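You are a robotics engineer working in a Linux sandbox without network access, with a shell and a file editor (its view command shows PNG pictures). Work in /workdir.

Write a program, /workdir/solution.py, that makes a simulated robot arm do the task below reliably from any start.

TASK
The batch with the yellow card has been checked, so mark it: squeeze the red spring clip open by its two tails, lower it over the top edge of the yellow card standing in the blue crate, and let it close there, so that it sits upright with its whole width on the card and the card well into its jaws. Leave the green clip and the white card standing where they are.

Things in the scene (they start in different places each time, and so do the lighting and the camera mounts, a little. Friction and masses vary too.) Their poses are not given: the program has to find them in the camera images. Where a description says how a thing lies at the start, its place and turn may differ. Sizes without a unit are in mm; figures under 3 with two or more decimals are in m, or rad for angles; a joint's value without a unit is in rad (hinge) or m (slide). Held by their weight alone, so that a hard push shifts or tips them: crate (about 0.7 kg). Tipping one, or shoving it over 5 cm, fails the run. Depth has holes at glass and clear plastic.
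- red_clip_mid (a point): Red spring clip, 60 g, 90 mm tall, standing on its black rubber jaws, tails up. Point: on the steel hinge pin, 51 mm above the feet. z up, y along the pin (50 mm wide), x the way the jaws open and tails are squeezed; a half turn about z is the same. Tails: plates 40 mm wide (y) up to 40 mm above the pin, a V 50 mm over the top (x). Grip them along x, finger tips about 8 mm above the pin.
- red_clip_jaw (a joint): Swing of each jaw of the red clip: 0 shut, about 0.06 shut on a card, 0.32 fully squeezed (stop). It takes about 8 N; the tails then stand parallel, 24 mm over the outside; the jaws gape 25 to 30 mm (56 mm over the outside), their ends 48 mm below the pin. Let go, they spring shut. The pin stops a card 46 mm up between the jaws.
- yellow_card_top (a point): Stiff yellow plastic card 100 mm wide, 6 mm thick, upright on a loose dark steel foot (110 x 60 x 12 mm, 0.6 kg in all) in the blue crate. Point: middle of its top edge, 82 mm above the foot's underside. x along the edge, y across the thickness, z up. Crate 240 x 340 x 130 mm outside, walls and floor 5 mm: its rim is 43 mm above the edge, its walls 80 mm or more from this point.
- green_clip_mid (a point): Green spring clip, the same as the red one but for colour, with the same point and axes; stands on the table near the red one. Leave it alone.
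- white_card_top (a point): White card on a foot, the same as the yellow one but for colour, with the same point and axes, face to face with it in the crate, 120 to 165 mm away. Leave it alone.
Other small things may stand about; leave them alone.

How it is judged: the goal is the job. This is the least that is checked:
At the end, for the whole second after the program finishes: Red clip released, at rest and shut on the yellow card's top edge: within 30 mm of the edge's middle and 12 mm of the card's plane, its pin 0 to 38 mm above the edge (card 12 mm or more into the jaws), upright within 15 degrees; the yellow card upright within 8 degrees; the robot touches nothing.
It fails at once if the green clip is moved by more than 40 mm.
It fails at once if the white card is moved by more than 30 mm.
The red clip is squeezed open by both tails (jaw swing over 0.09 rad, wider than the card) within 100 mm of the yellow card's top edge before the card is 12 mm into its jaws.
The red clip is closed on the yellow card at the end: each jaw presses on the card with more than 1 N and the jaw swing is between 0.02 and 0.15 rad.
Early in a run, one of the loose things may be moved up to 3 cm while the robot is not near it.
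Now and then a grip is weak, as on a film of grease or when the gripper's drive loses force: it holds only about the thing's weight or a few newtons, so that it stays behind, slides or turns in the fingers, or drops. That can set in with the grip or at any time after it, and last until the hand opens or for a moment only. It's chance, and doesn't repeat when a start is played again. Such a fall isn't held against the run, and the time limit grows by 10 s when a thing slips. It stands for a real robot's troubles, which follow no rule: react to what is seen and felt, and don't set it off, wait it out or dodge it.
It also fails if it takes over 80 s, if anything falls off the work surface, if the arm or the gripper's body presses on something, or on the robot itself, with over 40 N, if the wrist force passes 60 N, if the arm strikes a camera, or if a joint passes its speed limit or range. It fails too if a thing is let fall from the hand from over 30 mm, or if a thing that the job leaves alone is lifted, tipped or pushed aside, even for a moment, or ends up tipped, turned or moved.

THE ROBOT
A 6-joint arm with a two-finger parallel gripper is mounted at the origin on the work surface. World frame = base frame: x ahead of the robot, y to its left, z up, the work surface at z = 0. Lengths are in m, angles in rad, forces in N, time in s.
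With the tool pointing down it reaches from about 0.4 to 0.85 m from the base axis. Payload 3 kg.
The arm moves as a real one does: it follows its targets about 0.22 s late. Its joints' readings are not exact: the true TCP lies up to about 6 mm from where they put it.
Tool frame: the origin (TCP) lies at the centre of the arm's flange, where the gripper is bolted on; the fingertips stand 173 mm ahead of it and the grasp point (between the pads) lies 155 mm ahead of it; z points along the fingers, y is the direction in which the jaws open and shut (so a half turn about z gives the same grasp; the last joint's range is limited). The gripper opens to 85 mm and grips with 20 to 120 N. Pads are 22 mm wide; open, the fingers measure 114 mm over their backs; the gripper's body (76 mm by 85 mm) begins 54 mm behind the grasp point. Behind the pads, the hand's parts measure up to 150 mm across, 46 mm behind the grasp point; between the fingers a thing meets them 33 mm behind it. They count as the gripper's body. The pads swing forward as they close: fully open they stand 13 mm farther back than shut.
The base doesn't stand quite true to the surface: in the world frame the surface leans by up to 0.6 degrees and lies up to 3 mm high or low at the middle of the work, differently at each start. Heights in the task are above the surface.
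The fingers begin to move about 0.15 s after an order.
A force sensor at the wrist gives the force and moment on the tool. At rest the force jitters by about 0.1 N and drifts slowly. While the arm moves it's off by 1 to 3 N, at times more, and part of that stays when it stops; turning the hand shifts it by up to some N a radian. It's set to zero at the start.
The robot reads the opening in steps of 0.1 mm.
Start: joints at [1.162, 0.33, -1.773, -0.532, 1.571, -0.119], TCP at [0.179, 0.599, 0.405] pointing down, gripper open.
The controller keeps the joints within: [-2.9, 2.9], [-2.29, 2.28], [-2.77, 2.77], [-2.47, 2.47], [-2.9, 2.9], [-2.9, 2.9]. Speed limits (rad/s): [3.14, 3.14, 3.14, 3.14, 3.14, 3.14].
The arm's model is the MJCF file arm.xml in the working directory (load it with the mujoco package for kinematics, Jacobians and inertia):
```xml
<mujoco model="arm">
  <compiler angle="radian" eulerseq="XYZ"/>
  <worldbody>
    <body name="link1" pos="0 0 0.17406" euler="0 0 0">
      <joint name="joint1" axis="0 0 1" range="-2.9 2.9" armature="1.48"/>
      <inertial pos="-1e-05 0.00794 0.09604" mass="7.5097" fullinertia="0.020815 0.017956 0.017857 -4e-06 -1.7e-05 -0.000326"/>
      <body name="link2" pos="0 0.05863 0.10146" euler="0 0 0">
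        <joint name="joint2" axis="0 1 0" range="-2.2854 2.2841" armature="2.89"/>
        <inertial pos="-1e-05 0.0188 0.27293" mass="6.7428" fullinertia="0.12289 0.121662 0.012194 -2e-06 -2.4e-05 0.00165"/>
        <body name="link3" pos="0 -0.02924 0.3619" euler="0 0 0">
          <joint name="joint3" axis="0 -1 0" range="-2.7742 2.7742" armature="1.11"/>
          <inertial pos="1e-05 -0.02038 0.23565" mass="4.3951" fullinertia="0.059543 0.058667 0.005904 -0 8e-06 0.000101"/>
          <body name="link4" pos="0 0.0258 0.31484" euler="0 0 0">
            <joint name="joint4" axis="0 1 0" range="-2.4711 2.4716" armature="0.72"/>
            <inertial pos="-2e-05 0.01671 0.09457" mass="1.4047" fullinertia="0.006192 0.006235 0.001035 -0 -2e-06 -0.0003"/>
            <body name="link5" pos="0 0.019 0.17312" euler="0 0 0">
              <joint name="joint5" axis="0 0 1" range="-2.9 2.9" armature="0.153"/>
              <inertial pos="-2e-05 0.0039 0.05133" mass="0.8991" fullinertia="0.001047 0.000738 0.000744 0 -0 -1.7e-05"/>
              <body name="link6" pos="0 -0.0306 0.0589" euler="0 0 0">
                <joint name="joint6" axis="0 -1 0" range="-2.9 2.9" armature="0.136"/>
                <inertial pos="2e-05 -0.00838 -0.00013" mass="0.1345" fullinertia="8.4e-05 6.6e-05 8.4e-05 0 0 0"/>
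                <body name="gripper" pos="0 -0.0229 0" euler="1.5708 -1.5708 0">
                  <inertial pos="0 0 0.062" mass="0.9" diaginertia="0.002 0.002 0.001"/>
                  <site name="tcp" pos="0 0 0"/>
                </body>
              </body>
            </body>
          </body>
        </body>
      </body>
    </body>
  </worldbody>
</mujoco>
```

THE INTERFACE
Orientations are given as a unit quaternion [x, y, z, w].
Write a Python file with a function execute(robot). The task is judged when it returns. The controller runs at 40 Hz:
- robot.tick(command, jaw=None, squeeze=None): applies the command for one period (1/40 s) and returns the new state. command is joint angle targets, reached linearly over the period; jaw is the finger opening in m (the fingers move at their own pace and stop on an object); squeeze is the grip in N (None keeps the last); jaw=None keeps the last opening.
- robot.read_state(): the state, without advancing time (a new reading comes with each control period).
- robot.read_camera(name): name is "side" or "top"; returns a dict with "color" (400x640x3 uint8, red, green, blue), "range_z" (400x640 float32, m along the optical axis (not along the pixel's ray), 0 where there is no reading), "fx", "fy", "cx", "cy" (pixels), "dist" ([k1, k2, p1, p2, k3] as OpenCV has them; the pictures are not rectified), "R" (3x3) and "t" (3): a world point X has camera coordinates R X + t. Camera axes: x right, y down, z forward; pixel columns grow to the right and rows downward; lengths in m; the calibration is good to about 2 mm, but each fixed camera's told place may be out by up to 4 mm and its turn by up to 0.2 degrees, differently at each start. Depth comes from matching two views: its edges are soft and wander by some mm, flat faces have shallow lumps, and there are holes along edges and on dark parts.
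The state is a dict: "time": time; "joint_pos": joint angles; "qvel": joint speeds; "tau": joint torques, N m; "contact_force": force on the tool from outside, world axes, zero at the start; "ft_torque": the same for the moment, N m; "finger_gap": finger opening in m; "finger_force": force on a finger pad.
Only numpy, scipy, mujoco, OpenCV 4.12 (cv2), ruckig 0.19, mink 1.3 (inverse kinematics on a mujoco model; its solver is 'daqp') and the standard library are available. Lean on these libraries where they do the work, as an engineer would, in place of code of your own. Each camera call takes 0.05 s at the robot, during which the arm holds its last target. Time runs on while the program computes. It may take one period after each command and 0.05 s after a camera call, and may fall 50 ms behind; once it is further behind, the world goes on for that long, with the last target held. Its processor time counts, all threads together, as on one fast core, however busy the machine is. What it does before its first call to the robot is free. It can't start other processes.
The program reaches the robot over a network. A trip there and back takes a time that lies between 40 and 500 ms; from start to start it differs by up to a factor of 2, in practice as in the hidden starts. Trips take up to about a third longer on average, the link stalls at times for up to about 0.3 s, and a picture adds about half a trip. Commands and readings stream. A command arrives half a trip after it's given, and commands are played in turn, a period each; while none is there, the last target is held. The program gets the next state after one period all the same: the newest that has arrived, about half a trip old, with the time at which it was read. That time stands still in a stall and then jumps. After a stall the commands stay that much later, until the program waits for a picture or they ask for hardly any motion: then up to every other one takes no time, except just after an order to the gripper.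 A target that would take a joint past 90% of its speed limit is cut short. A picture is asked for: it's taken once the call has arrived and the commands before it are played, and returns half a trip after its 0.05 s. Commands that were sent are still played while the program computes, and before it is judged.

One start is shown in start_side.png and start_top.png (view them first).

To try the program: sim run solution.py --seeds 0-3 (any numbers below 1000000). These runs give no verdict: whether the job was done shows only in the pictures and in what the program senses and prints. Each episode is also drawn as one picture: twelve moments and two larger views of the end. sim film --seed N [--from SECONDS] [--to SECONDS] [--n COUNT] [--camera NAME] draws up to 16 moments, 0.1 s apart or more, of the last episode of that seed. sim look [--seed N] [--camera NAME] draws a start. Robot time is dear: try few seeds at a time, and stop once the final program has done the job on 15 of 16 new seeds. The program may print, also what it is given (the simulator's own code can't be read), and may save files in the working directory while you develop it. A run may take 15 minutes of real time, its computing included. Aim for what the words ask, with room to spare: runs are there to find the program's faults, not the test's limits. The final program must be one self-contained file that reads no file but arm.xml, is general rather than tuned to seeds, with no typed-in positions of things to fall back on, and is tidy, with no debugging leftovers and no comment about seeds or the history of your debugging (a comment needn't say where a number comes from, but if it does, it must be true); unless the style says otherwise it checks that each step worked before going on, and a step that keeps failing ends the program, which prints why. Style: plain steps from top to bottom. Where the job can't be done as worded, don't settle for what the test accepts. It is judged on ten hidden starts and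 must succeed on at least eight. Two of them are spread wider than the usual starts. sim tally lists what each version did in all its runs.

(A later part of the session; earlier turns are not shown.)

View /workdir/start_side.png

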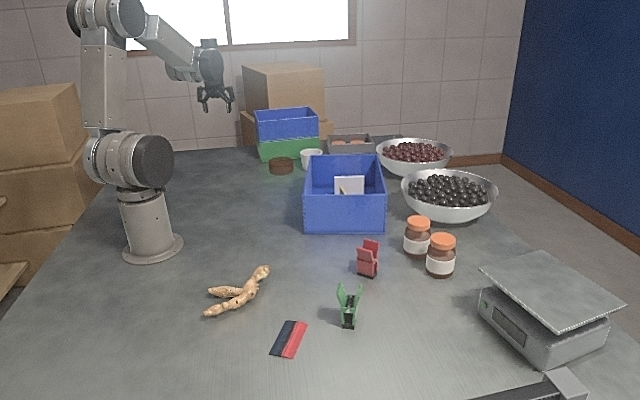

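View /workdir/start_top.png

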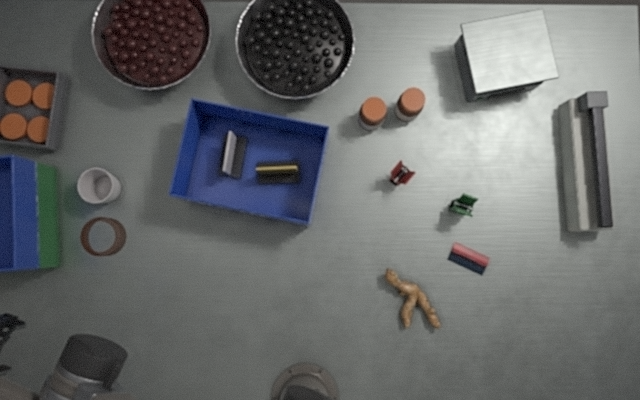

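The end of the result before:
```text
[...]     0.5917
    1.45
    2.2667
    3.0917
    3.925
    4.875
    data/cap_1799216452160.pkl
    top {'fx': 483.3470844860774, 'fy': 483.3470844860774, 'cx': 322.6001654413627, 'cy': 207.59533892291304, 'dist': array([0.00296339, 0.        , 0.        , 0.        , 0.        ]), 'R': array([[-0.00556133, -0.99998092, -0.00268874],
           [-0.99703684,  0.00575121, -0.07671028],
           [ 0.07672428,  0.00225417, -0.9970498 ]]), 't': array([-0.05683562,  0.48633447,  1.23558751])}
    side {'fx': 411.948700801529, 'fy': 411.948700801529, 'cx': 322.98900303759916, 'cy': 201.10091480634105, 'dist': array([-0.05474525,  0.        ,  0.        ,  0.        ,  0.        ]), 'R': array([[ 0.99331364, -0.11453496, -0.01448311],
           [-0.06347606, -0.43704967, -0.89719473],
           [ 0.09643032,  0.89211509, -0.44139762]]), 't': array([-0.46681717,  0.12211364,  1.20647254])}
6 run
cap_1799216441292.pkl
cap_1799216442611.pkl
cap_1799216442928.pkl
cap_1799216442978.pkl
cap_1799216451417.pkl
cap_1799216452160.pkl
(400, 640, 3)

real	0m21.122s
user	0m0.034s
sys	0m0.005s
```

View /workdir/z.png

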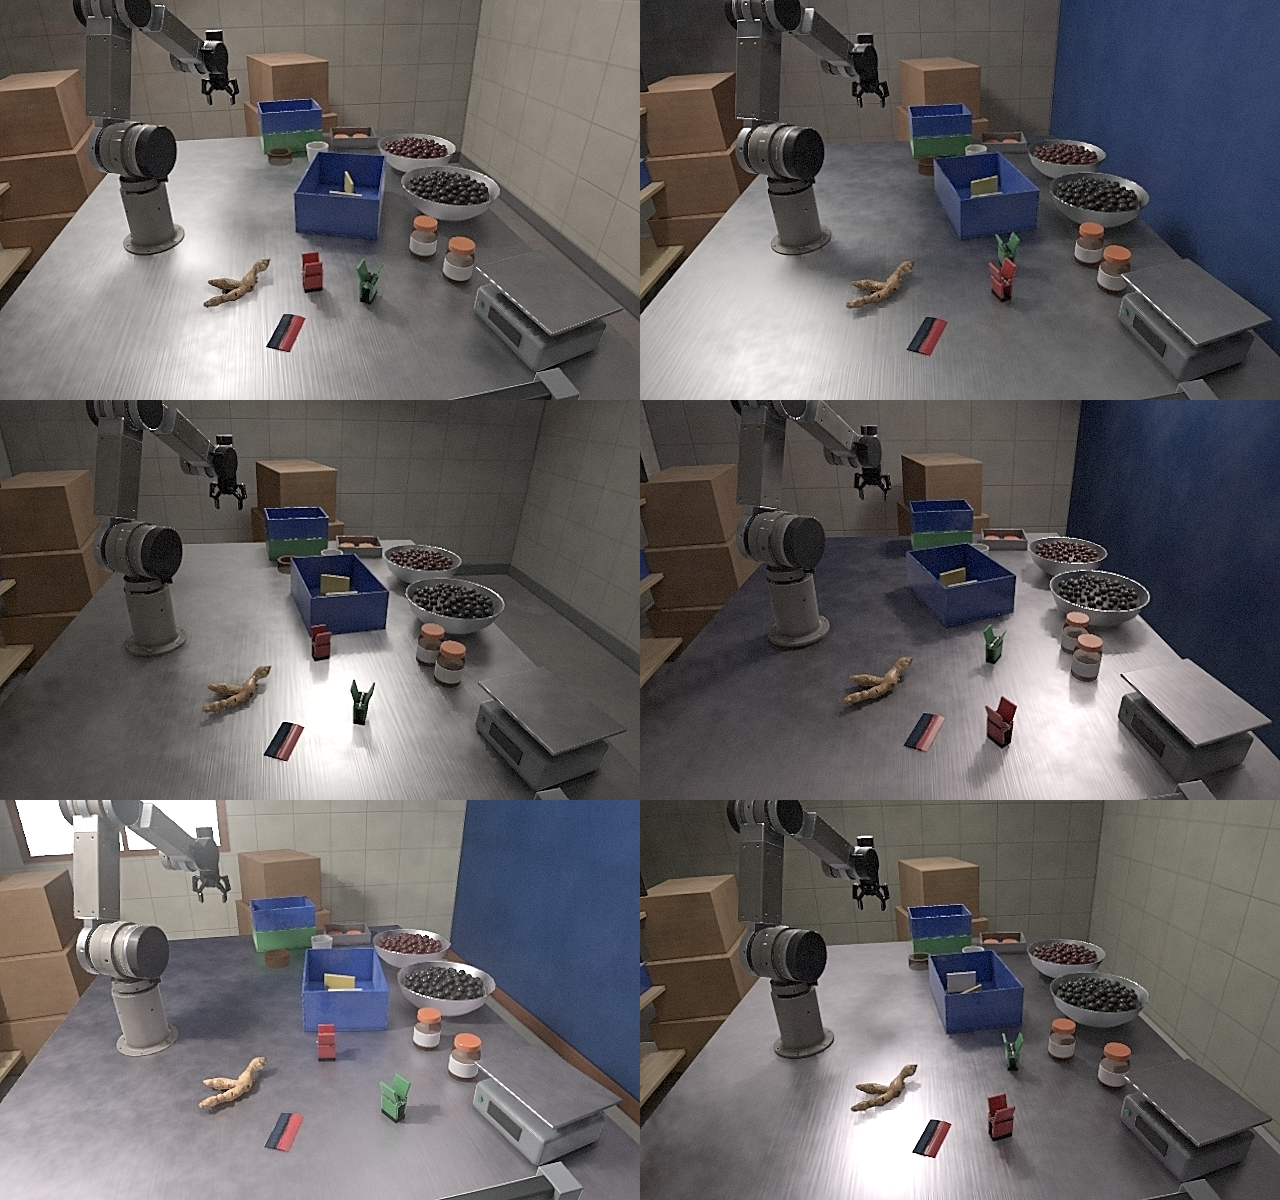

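```bash
cd /workdir; i=0; for k in 1799216442611 1799216442928 1799216441292 1799216442978 1799216451417 1799216452160; do mv data/cap_$k.pkl data/s$i.pkl; i=$((i+1)); done
cat > u.py <<'E'
import numpy as np,cv2,pickle
def load(i): return pickle.load(open(f'data/s{i}.pkl','rb'))
def K(c): return np.array([[c['fx'],0,c['cx']],[0,c['fy'],c['cy']],[0,0,1]])
def cloud(c):
    v,u=np.mgrid[:400,:640]
    n=cv2.undistortPoints(np.stack([u,v],-1).reshape(-1,1,2).astype(float),K(c),c['dist']).reshape(400,640,2)
    P=np.dstack([n,np.ones((400,640))])*c['range_z'][...,None]
    W=(P-c['t'])@c['R']; W[c['range_z']==0]=np.nan; return W
def hm(W,lo=-.01,hi=.14):
    z=W[...,2]; im=cv2.applyColorMap((np.clip((np.nan_to_num(z)-lo)/(hi-lo),0,1)*255).astype(np.uint8),cv2.COLORMAP_TURBO); im[np.isnan(z)]=0; return im
E
python -c "
from u import *
rows=[]
for i in range(6):
    c=load(i)[0][1]
    rows.append(np.hstack([cv2.resize(x[90:270,140:520],None,fx=2,fy=2,interpolation=cv2.INTER_NEAREST) for x in (c['color'][...,::-1],hm(cloud(c)))]))
cv2.imwrite('z.png',np.vstack(rows[:3]));cv2.imwrite('z2.png',np.vstack(rows[3:]))
rows=[]
for i in range(3):
    c=load(i)[1][1]
    rows.append(np.hstack([cv2.resize(x[140:350,260:450],None,fx=3,fy=3,interpolation=cv2.INTER_NEAREST) for x in (c['color'][...,::-1],hm(cloud(c)))]).transpose(0,1,2))
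cv2.imwrite('z3.png',np.vstack(rows[:2]))
"
```

View /workdir/z.png

View /workdir/z2.png

View /workdir/z3.png

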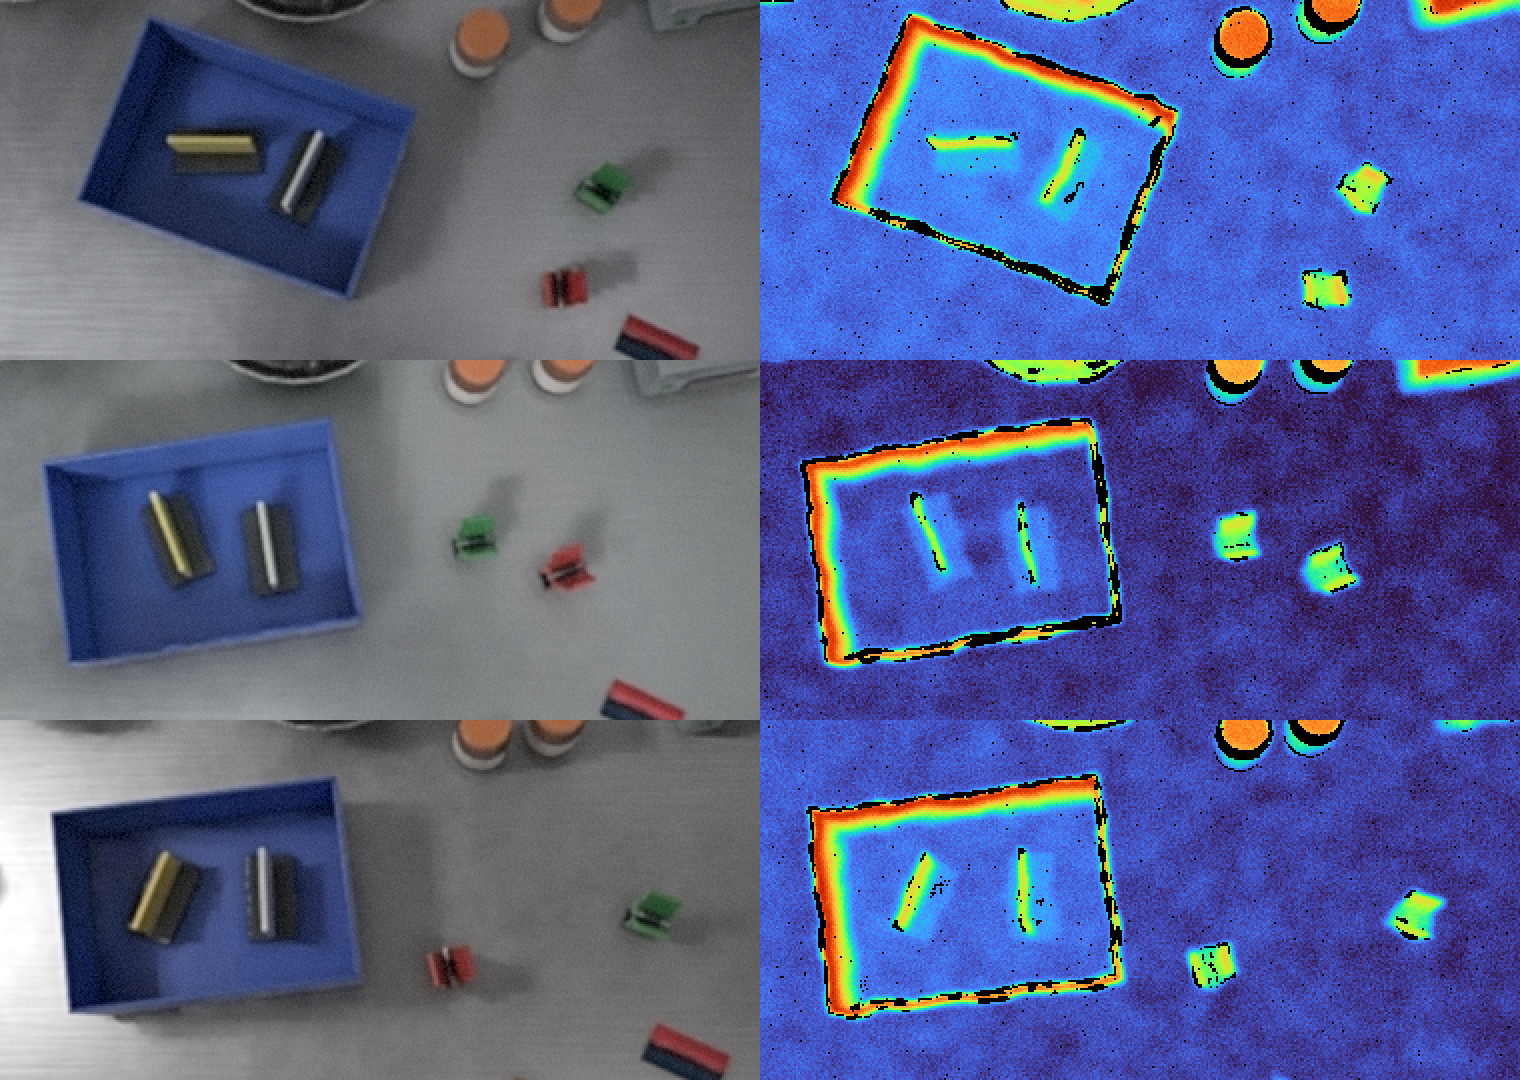

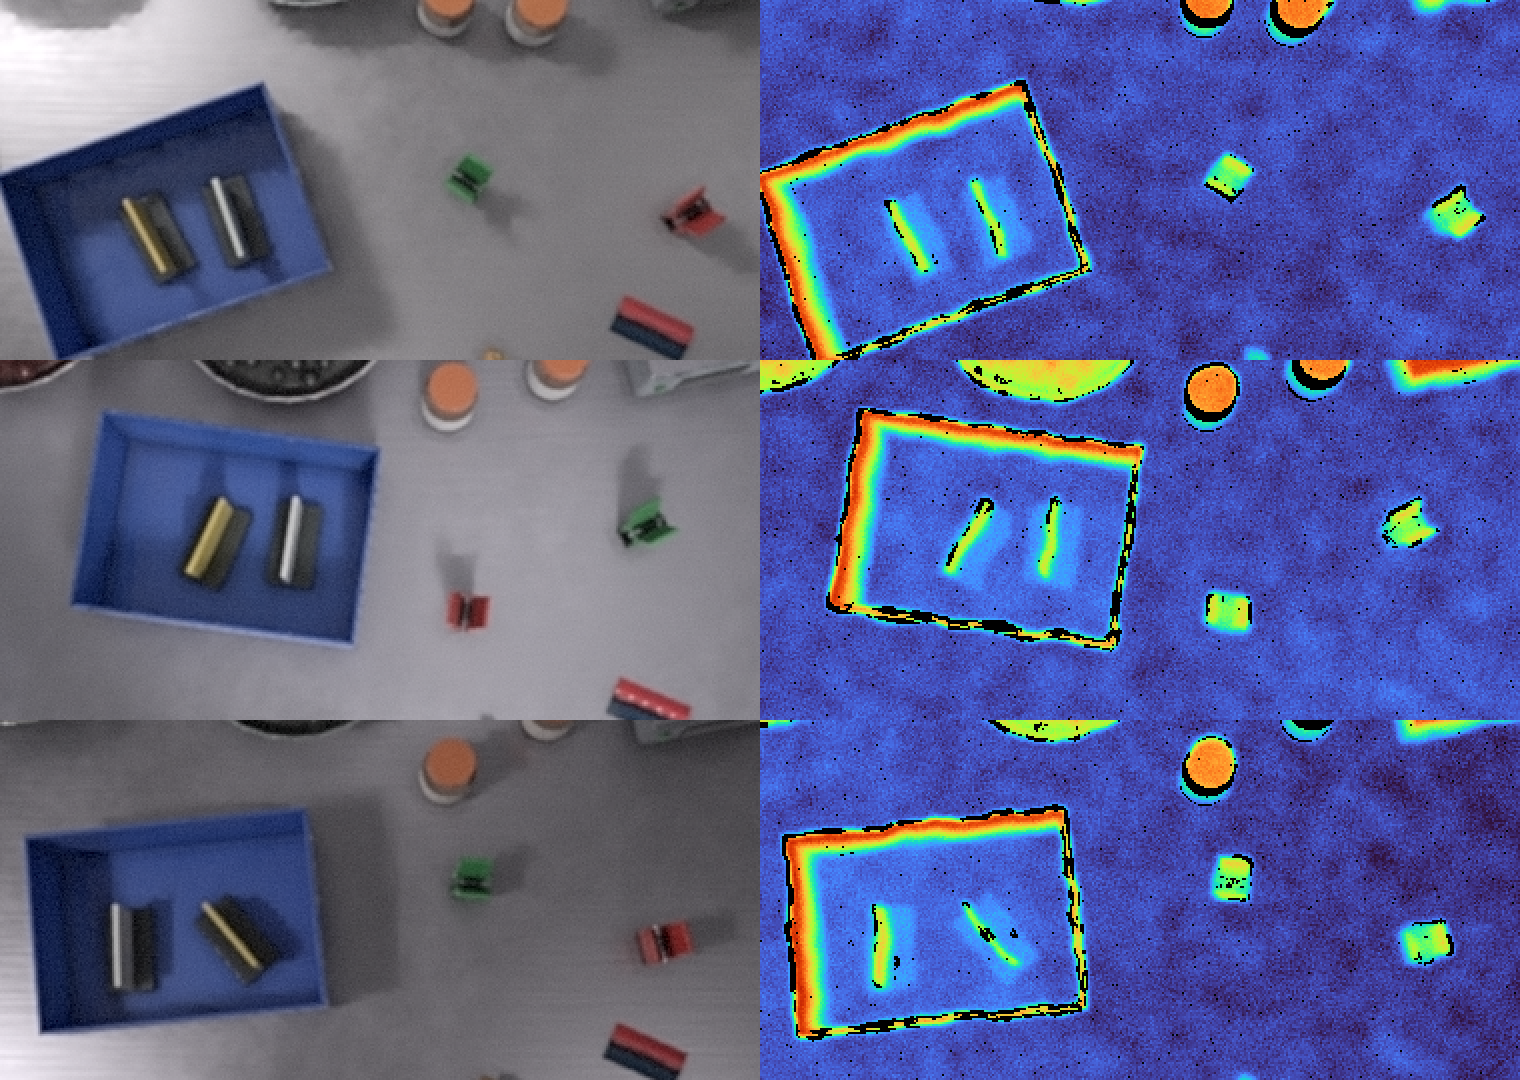

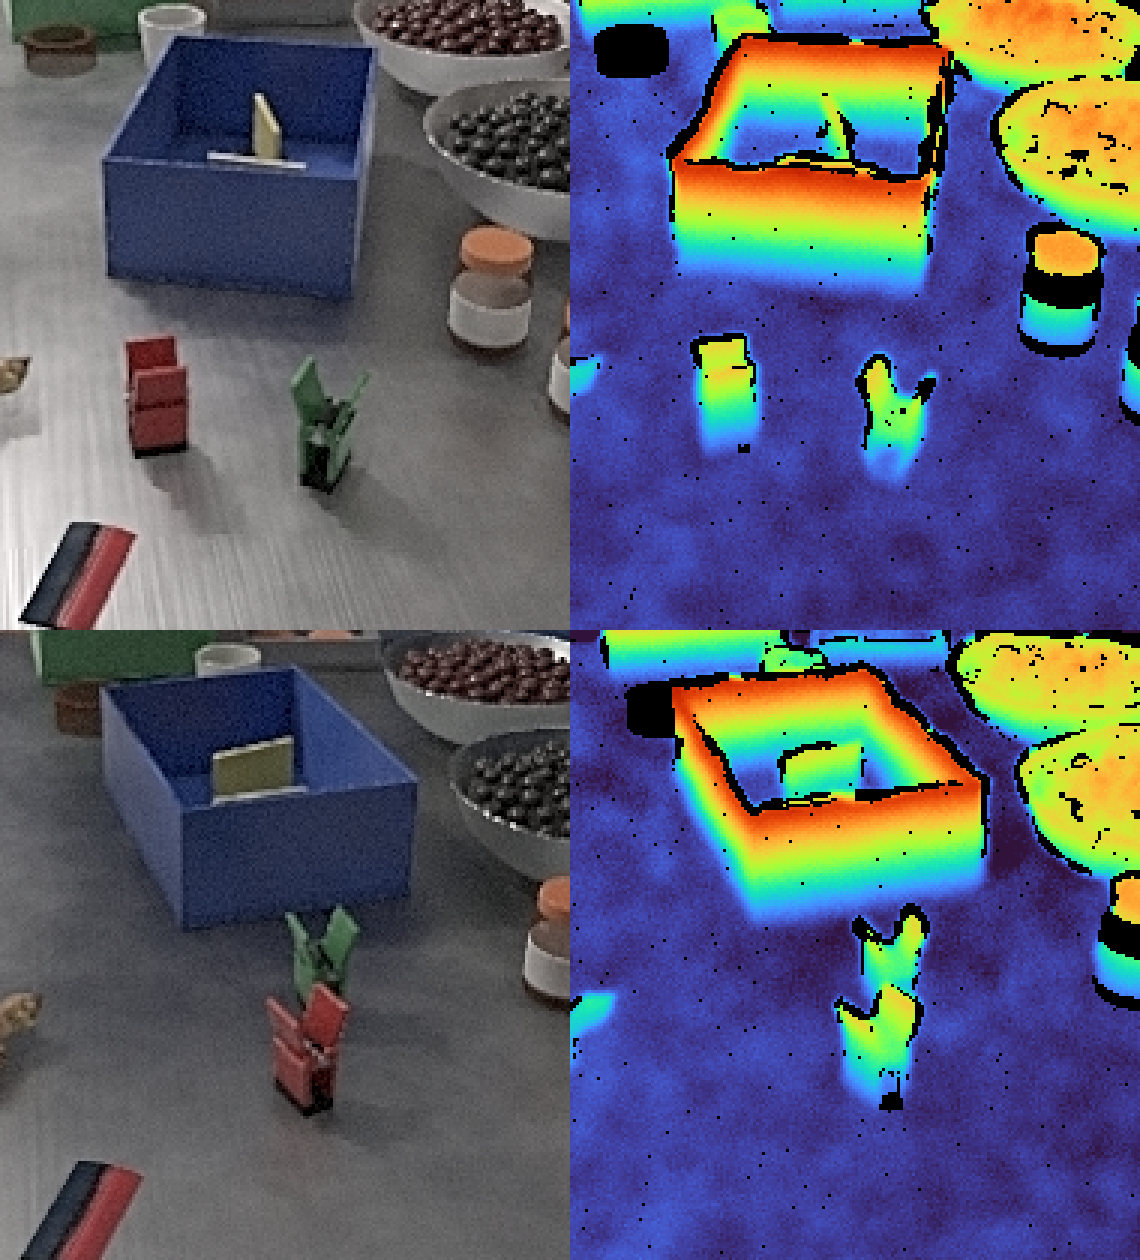

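```bash
cd /workdir; ls pics; python -c "
from u import *
tiles=[]
for i in range(6):
  d=load(i)
  for j in (0,1):
    c=d[j][1]; W=np.nanmean([cloud(d[j+2*k][1]) for k in range(3)],0)
    m=(abs(W[...,2])<.025)&(W[...,0]>.2)&(W[...,0]<.8)&(abs(W[...,1])<.5)
    P=W[m]; A=np.c_[P[:,0]-.55,P[:,1],np.ones(len(P))]; k=np.ones(len(P),bool)
    for t in (.01,.005,.004,.004): 
        p=np.linalg.lstsq(A[k],P[k,2],rcond=None)[0]; k=abs(A@p-P[:,2])<t
    print(i,d[j][0],(-c['R'].T@c['t']).round(3),np.degrees(p[:2]).round(2),(p[2]*1e3).round(1), np.std((A@p-P[:,2])[k]).round(4))
  c=d[1][1]; im=np.mean([d[1+2*k][1]['color'] for k in range(3)],0); W=cloud(c)
  for ch in (0,1):
    e=im[...,ch]-np.maximum(im[...,1-ch],im[...,2]); m=(e>12)&(W[...,2]>.03)&(W[...,1]<0)&(W[...,0]>.4)&(W[...,0]<.68)&(W[...,1]>-.5)
    v,u=np.nonzero(m); u=int(np.median(u));v=int(np.median(v))+4
    tiles.append(cv2.resize(np.clip(im[v-30:v+30,u-22:u+22,::-1]*1.4,0,255).astype(np.uint8),None,fx=7,fy=7,interpolation=cv2.INTER_CUBIC))
cv2.imwrite('z.png',np.vstack([np.hstack(tiles[i:i+4]) for i in (0,4,8)]))
" 2>/dev/null
```

View /workdir/z.png

```text
look_1.png
look_2.png
look_3.png
look_4.png
look_5.png
look_6.png
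0 top [ 0.385 -0.058  1.257] [-0.09  0.25] 8.1 0.0018
0 side [ 0.348 -1.072  0.629] [-0.16  0.34] -0.2 0.0016
1 top [ 0.397 -0.031  1.239] [-0.43  0.18] -2.6 0.0018
1 side [ 0.369 -1.07   0.629] [-0.55 -0.15] -3.0 0.0016
2 top [ 0.381 -0.067  1.236] [0.12 0.47] 2.1 0.0018
2 side [ 0.347 -1.065  0.628] [0.25 0.3 ] 0.8 0.0016
3 top [ 0.399 -0.066  1.267] [0.44 0.01] 1.1 0.0019
3 side [ 0.359 -1.062  0.618] [ 0.52 -0.13] -5.5 0.0016
4 top [ 0.41  -0.058  1.266] [-0.38 -0.06] 2.2 0.0018
4 side [ 0.344 -1.057  0.632] [-0.5  -0.16] 1.6 0.0017
5 top [ 0.39  -0.062  1.269] [0.01 0.49] 1.7 0.0019
5 side [ 0.355 -1.076  0.635] [0.04 0.54] 2.6 0.0017
```

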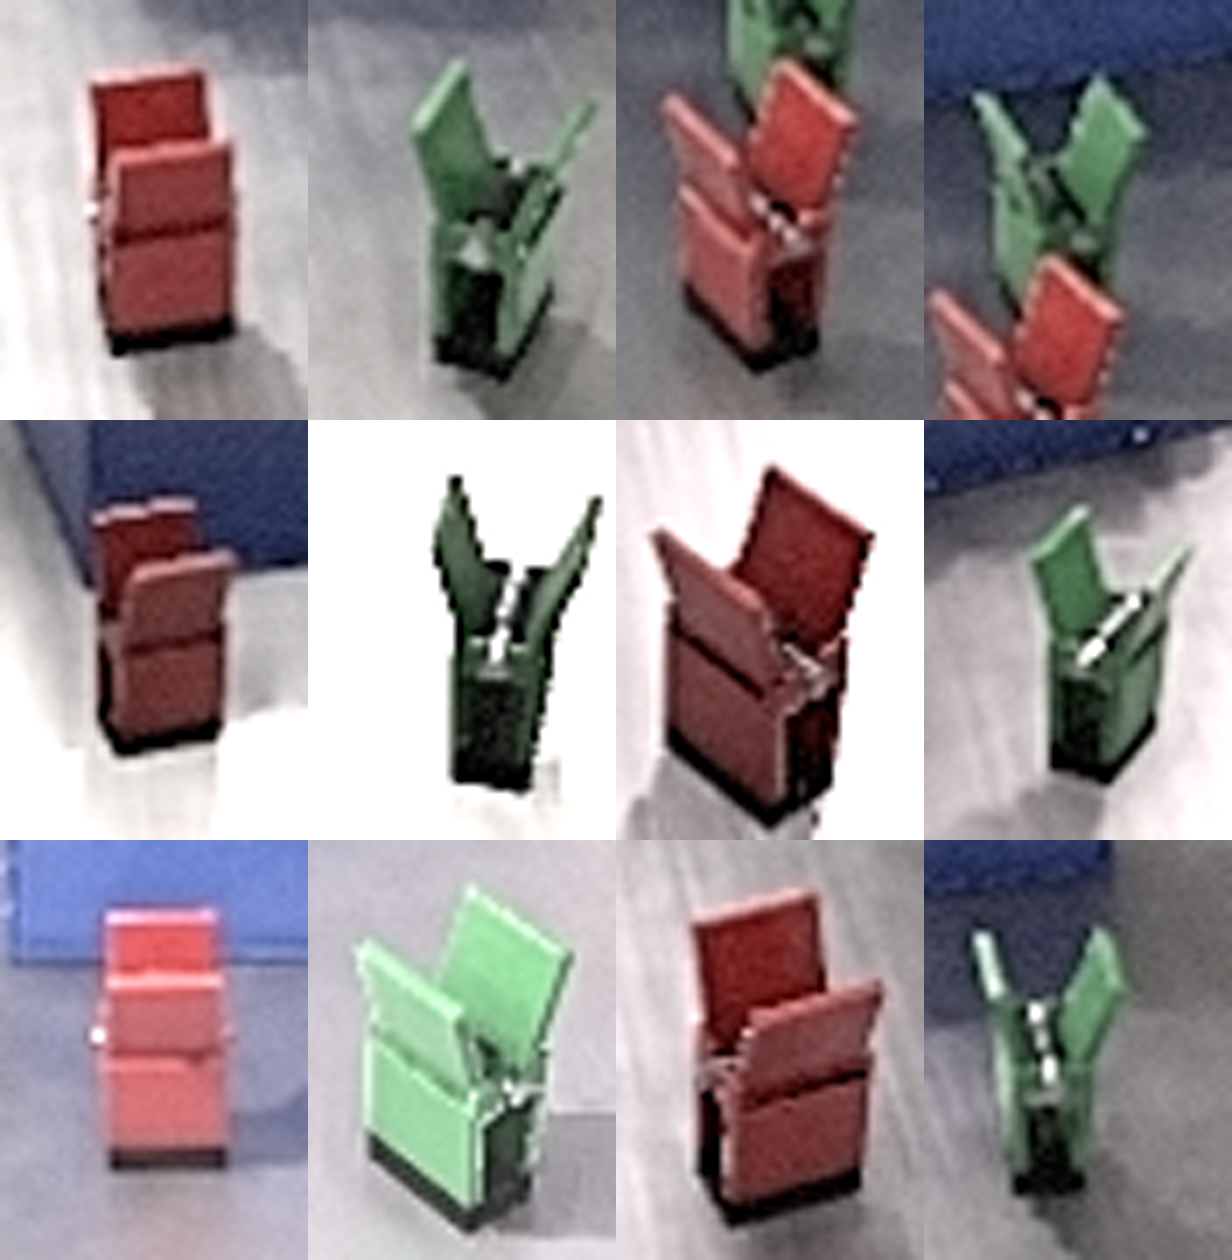

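```bash
cd /workdir; cat > vis.py <<'E'
import cv2, numpy as np
from scipy.optimize import approx_fprime, least_squares
from scipy.spatial.transform import Rotation
from u import *
CORNERS=np.array([[x,y,z] for x in(-1,1) for y in(-1,1) for z in(-1,1)],float)
FACES=np.array([[0,1,3,2],[4,5,7,6],[0,1,5,4],[2,3,7,6],[0,2,6,4],[1,3,7,5]])
def rot(a,t): return Rotation.from_euler(a,t).as_matrix()
def box(x,y,z):
    l=np.array([x,y,z])*1e-3; return l.mean(1)+CORNERS*(l[:,1]-l[:,0])/2
G0=np.array([8.5,12.5,25,-43,0, 8,12,20,3,43.])
def clip_model(swing=0,g=G0):
    B=[];col=[]
    for s in(np.eye(3),rot('z',np.pi)):
        j=s@rot('y',-swing); t=s@rot('y',.32-swing)
        B+=[box(g[0:2],(-g[2],g[2]),g[3:5])@j.T, box(g[5:7],(-g[7],g[7]),g[8:10])@t.T, box((0,g[1]),(-25,25),(-51,g[3]))@j.T]; col+=[1,1,0]
    B.append(box((-5,5),(-22,22),(-4,4)));col.append(0)
    return np.array(B),col
def project(c,P):
    return cv2.projectPoints(P.reshape(-1,3),cv2.Rodrigues(c['R'])[0],c['t'],K(c),c['dist'])[0].reshape(P.shape[:-1]+(2,))
SS=5
class Patch:
    def __init__(s,c,sig,centre,rad,blur):
        s.c=c; s.eye=-c['R'].T@c['t']; u,v=project(c,centre[None])[0]
        r=int(rad*c['fx']/np.linalg.norm(centre-s.eye)); s.o=np.array([int(u)-r,int(v)-r]); s.n=2*r
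        s.im=sig[s.o[1]:s.o[1]+s.n,s.o[0]:s.o[0]+s.n]; s.blur=blur
    def res(s,B,col,show=False):
        lab=np.zeros((s.n*SS,)*2,np.uint8); px=np.round(((project(s.c,B)-s.o+.5)*SS-.5)*16).astype(np.int32)
        mid=B.mean(1); fc=B[:,FACES].mean(2); vis=((fc-mid[:,None])*(s.eye-fc)).sum(2)>0; k=0
        for b in np.argsort(-np.linalg.norm(mid-s.eye,axis=1)):
            for f in np.flatnonzero(vis[b]):
                k+=col[b]; cv2.fillConvexPoly(lab,px[b,FACES[f]],k*col[b],shift=4)
        cell=np.arange(s.n*s.n).reshape(s.n,s.n).repeat(SS,0).repeat(SS,1)
        cov=np.bincount((cell*(k+1)+lab).ravel(),minlength=s.n*s.n*(k+1)).reshape(s.n,s.n,k+1)/SS**2
        A=cv2.GaussianBlur(cov,(5,5),s.blur).reshape(-1,k+1); y=s.im.ravel()
        prior=np.full(k+1,np.percentile(y,97)); prior[0]=0; lam=1.
        a=np.linalg.solve(A.T@A+lam*np.eye(k+1),A.T@y+lam*prior)
        if show: return (A@a).reshape(s.n,s.n)
        return np.r_[A@a-y,np.sqrt(lam)*np.linalg.norm(a-prior)]/prior[1]
def solve(f,x,h,n=12):
    h=np.array(h,float)
    r=least_squares(f,x,jac=lambda x:approx_fprime(x-0*h,f,h),x_scale=h,max_nfev=n,ftol=1e-3,method='lm'); return r.x,r.cost
E
cat > t1.py <<'E'
from vis import *
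import time
tiles=[];allp=[]
for i in range(6):
    d=load(i); Ps=[]
    for j in(0,1):
        c=d[j][1]; im=c['color'].astype(float); W=cloud(c); sig=im[...,0]-im[...,1]
        if j==0:
            m=(im[...,0]>1.5*im[...,1])&(im[...,0]>1.4*im[...,2])&(W[...,2]>.03)&(W[...,0]<.68)&(W[...,0]>.35)&(W[...,1]<0)&(W[...,1]>-.5); p=np.median(W[m],0); p[2]=.051
        Ps.append(Patch(c,np.maximum(sig,0),p,.07,(1.1,.6)[j]))
    B,col=clip_model()
    t=time.time();best=[]
    for j in (0,1):
      R=[]
      for yaw in np.arange(6)*np.pi/6:
        f=lambda x:Ps[j].res(B@rot('z',x[2]).T+[x[0],x[1],.051],col)
        R.append(solve(f,[p[0],p[1],yaw],[7e-4,7e-4,.03]))
      R.sort(key=lambda r:r[1]); x=R[0][0];best.append(x)
      print(i,j,(x[:2]*1e3).round(1),[(round(np.degrees(r[0][2])%180,1),round(r[1],1)) for r in R],round(time.time()-t,2))
      tiles.append(np.hstack([cv2.resize(a,(240,240),interpolation=cv2.INTER_NEAREST) for a in(Ps[j].im,Ps[j].res(B@rot('z',x[2]).T+[x[0],x[1],.051],col,True))]))
    allp.append((Ps,best))
cv2.imwrite('z.png',np.clip(np.vstack([np.hstack(tiles[i:i+2]) for i in range(0,12,2)])*2.5,0,255))
def F(v):
    B,col=clip_model(0,v[:10]); out=[]
    for i,(Ps,b) in enumerate(allp):
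        x=v[12+5*i:17+5*i]
        for j in(0,1):
            Ps[j].blur=v[10+j]; out.append(Ps[j].res(B@rot('z',x[4]).T+[x[2*j],x[2*j+1],.051],col))
    return np.concatenate(out)
v=np.r_[G0,1.1,.6,np.concatenate([np.r_[b[0][:2],b[1]] for _,b in allp])]
print((F(v)**2).sum()/2)
v,c=solve(F,v,np.r_[[.5]*10,.05,.05,[5e-4,5e-4,5e-4,5e-4,.02]*6],20);print(v[:12].round(2),c)
E
OMP_NUM_THREADS=1 python t1.py | sed 's/np.float64//g'
```

View /workdir/z.png

```text
0 0 [ 427. -292.] [((94.7), (6.0)), ((94.2), (6.0)), ((95.5), (6.1)), ((136.0), (36.9)), ((32.9), (47.3)), ((0.4), (52.7))] 0.26
0 1 [ 427.1 -292.4] [((93.9), (9.6)), ((93.7), (9.7)), ((102.6), (14.4)), ((60.0), (36.1)), ((136.3), (39.4)), ((32.4), (55.2))] 0.61
1 0 [ 530.5 -310.1] [((19.6), (8.4)), ((19.9), (8.5)), ((23.9), (10.0)), ((122.6), (43.4)), ((95.9), (47.1)), ((152.3), (49.6))] 0.3
1 1 [ 532.7 -317. ] [((23.6), (11.2)), ((24.9), (11.3)), ((52.6), (36.1)), ((102.7), (38.9)), ((111.0), (39.0)), ((129.9), (55.5))] 0.85
2 0 [ 466.6 -126.1] [((104.5), (6.5)), ((103.9), (6.5)), ((103.4), (6.5)), ((106.8), (6.9)), ((11.7), (52.3)), ((26.2), (55.4))] 0.41
2 1 [ 469.8 -121.7] [((104.1), (9.3)), ((106.2), (9.5)), ((99.5), (9.9)), ((132.8), (24.0)), ((58.7), (27.8)), ((36.2), (37.7))] 0.85
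3 0 [ 502.8 -462.7] [((35.2), (5.8)), ((34.8), (5.8)), ((35.0), (5.9)), ((110.0), (40.1)), ((88.8), (41.1)), ((147.2), (42.8))] 0.4
3 1 [ 505.9 -462.1] [((34.4), (13.0)), ((28.3), (16.5)), ((49.1), (23.8)), ((102.8), (40.9)), ((82.9), (43.9)), ((164.9), (87.3))] 1.04
4 0 [ 484.5 -185.2] [((81.6), (6.1)), ((80.2), (6.1)), ((82.3), (6.1)), ((83.0), (6.3)), ((179.2), (38.2)), ((164.2), (38.7))] 0.38
4 1 [ 485.7 -183.7] [((79.3), (6.6)), ((80.5), (6.8)), ((73.7), (8.9)), ((89.4), (11.9)), ((35.2), (34.3)), ((130.8), (37.1))] 0.79
5 0 [ 497.7 -434. ] [((103.3), (5.8)), ((103.3), (5.8)), ((104.3), (5.8)), ((111.9), (8.1)), ((62.6), (27.6)), ((179.0), (45.6))] 0.31
5 1 [ 497.8 -434.9] [((104.1), (12.0)), ((113.5), (17.3)), ((94.6), (17.7)), ((58.7), (47.6)), ((137.3), (49.8)), ((27.5), (66.8))] 0.79
102.07380882069671
[ 5.390e+00  1.445e+01  2.255e+01 -4.064e+01  3.000e-02  8.210e+00
  1.458e+01  1.932e+01  6.390e+00  3.890e+01  2.913e+01  1.021e+01] 36.415558922861294
[ WARN:0@5.808] global loadsave.cpp:1063 imwrite_ Unsupported depth image for selected encoder is fallbacked to CV_8U.
```

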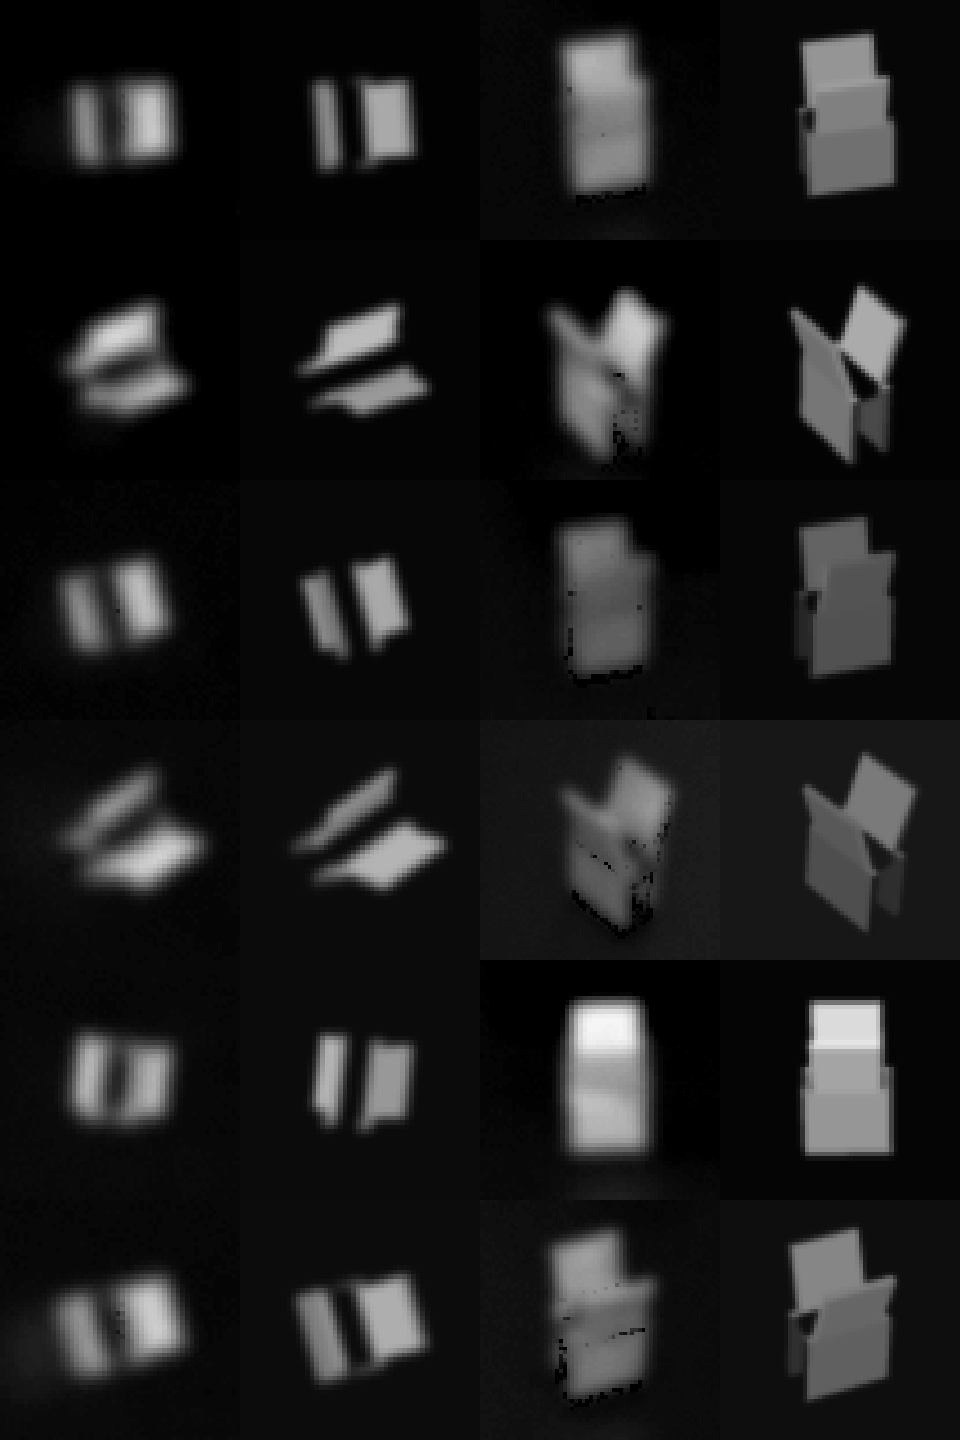

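```bash
cd /workdir; sed -i 's/(5,5),s.blur/(9,9),s.blur/' vis.py; sed -i 's/(1.1,.6)\[j\]/(1.6,1.3)[j]/; s/G0,1.1,.6/G0,1.6,1.3/' t1.py; echo 'print((v[12:].reshape(6,5)*[1e3,1e3,1e3,1e3,57.3]).round(1))' >> t1.py;  OMP_NUM_THREADS=1 python t1.py | sed 's/np.float64//g'
cat > t2.py <<'E'
from vis import *
tiles=[]
B=np.array([box((-50,50),(-3,3),(-70,0))]);col=[1]
for i in range(6):
  d=load(i)
  for k in (0,2,4):
    c=d[k][1]; im=c['color'].astype(float); W=cloud(c); sig=im[...,0]-im[...,2]
    m=(im[...,1]>1.35*im[...,2])&(im[...,1]>.75*im[...,0])&(im[...,0]>im[...,1])&(W[...,2]>.04)&(W[...,0]<.7)&(W[...,0]>.35)&(W[...,1]>0)&(W[...,1]<.35); p=np.median(W[m],0); p[2]=.087
    yaw=np.linalg.svd(W[m][:,:2]-p[:2])[2][0]; yaw=np.arctan2(yaw[1],yaw[0])
    P=Patch(c,np.maximum(sig,0),p,.08,1.6)
    g=lambda x:B@rot('z',x[2]).T+[x[0],x[1],.087]
    x,cost=solve(lambda x:P.res(g(x),col),[p[0],p[1],yaw],[7e-4,7e-4,.02],30)
    print(i,m.sum(),(p[:2]*1e3).round(1),(x[:2]*1e3).round(1),np.degrees([yaw,x[2]]).round(1),cost)
  I=c['color'][P.o[1]:P.o[1]+P.n,P.o[0]:P.o[0]+P.n,::-1]
  I=cv2.resize(I,None,fx=8,fy=8,interpolation=cv2.INTER_CUBIC); px=((project(c,g(x))[0]-P.o+.5)*8-.5).round().astype(np.int32)
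  cv2.polylines(I,[px[FACES[5]]],True,(0,0,255)); cv2.polylines(I,[px[FACES[4]]],True,(0,255,0))
  tiles.append(np.hstack([cv2.resize(I,(400,400))]+[cv2.resize(np.dstack([np.clip(a*4,0,255)]*3).astype(np.uint8),(400,400),interpolation=cv2.INTER_NEAREST) for a in(P.im,)]))
cv2.imwrite('z.png',np.vstack([np.hstack(tiles[i:i+2]) for i in range(0,6,2)]))
E
python t2.py
```

View /workdir/z.png

```text
0 0 [ 426.9 -292. ] [((94.6), (2.8)), ((94.7), (2.8)), ((94.5), (2.8)), ((131.7), (27.7)), ((30.0), (41.1)), ((179.1), (42.7))] 0.3
0 1 [ 426.7 -291.8] [((94.0), (5.4)), ((94.4), (5.4)), ((94.2), (5.4)), ((89.3), (6.0)), ((133.0), (25.1)), ((36.4), (38.8))] 0.65
1 0 [ 530.3 -310.2] [((19.9), (4.3)), ((20.1), (4.3)), ((19.7), (4.4)), ((125.5), (35.2)), ((97.1), (37.9)), ((150.4), (41.8))] 0.3
1 1 [ 532.2 -317.4] [((21.8), (4.5)), ((21.8), (4.5)), ((23.6), (4.9)), ((109.1), (30.6)), ((110.7), (30.7)), ((113.6), (31.0))] 0.74
2 0 [ 466.5 -126.2] [((103.6), (2.6)), ((104.2), (2.6)), ((104.0), (2.6)), ((104.4), (2.6)), ((14.0), (43.4)), ((17.2), (43.8))] 0.33
2 1 [ 469.4 -122.6] [((104.8), (6.1)), ((103.8), (6.1)), ((104.2), (6.1)), ((127.3), (13.7)), ((70.7), (19.2)), ((44.6), (24.5))] 0.7
3 0 [ 502.9 -463. ] [((34.4), (2.5)), ((34.2), (2.5)), ((34.3), (2.5)), ((107.3), (33.7)), ((98.6), (33.8)), ((146.9), (34.5))] 0.24
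3 1 [ 505.9 -461.9] [((33.2), (9.2)), ((33.4), (9.2)), ((33.7), (9.3)), ((99.5), (32.5)), ((83.8), (36.8)), ((162.8), (74.3))] 0.69
4 0 [ 484.5 -185.2] [((81.9), (2.6)), ((81.6), (2.6)), ((82.0), (2.6)), ((81.5), (2.6)), ((177.9), (30.3)), ((153.5), (33.0))] 0.26
4 1 [ 485.7 -183.2] [((80.2), (3.4)), ((79.8), (3.4)), ((80.1), (3.5)), ((80.5), (3.5)), ((44.7), (21.5)), ((129.7), (26.1))] 0.54
5 0 [ 497.5 -434. ] [((103.6), (3.3)), ((103.9), (3.3)), ((104.0), (3.4)), ((103.4), (3.4)), ((66.0), (21.0)), ((179.6), (37.1))] 0.36
5 1 [ 497.2 -435. ] [((104.8), (7.5)), ((105.1), (7.5)), ((104.7), (7.5)), ((128.9), (26.4)), ((75.3), (32.2)), ((39.9), (46.1))] 0.88
54.89958754830344
[  6.43  14.25  22.22 -40.19  -0.7    8.17  13.88  19.18   4.81  39.1
   2.13   1.8 ] 29.42677028295531
[[ 426.9 -292.1  427.1 -290.9   93.9]
 [ 531.1 -311.8  532.4 -315.3   21.7]
 [ 466.7 -125.9  469.7 -121.1  103.6]
 [ 503.5 -464.3  506.3 -460.8   34.1]
 [ 485.  -184.9  485.9 -182.    80.3]
 [ 497.4 -434.   497.7 -433.9  103.9]]
0 232 [601.  141.1] [604.  143.2] [-89.  -89.7] 2.4527149342188816
0 232 [600.2 140.1] [603.9 142.4] [-88.2 -89.8] 2.2737071130296695
0 275 [601.3 139.3] [603.9 142.4] [-85.6 -89.4] 2.220470187171732
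1 130 [563.7 179.2] [560.4 178. ] [-153.5 -157.3] 4.890860305143022
1 123 [566.4 180.1] [560.6 178.6] [-155.4 -157.1] 5.356236478229528
1 132 [563.  180.8] [562.7 182.3] [-156.8 -157.2] 5.895357770910812
2 260 [556.6 234.3] [556.3 238.1] [157.6 157.5] 3.160279106521686
2 270 [554.2 234.5] [556.4 237.9] [158.3 157.3] 3.2953223373397016
2 242 [555.2 236.6] [556.5 238. ] [157.6 157.6] 3.2279584953522775
3 152 [462.1 213.7] [461.5 217.1] [-150. -150.] 2.800970651919718
3 159 [462.1 212.9] [461.7 217.4] [-150.3 -149.8] 2.807105324140838
3 143 [462.9 216.2] [462.  217.1] [-151. -150.] 2.8022376684259127
4 215 [586.7 133.6] [583.5 136. ] [147.7 153.8] 3.7515341243219043
4 243 [583.6 135.8] [583.8 136. ] [151.9 153.7] 3.866707686544132
4 258 [578.3 138.2] [583.9 136.1] [149.8 153.9] 3.772050506782183
5 37 [491.  103.6] [503.8 105.1] [-136.8 -140.2] 7.8716682855363755
5 27 [487.8  95.7] [503.8 104.9] [-140.8 -140.2] 7.899176573239257
5 37 [504.7 101. ] [503.9 105.2] [-137.8 -140.1] 7.607378916062837
[ WARN:0@4.993] global loadsave.cpp:1063 imwrite_ Unsupported depth image for selected encoder is fallbacked to CV_8U.
```

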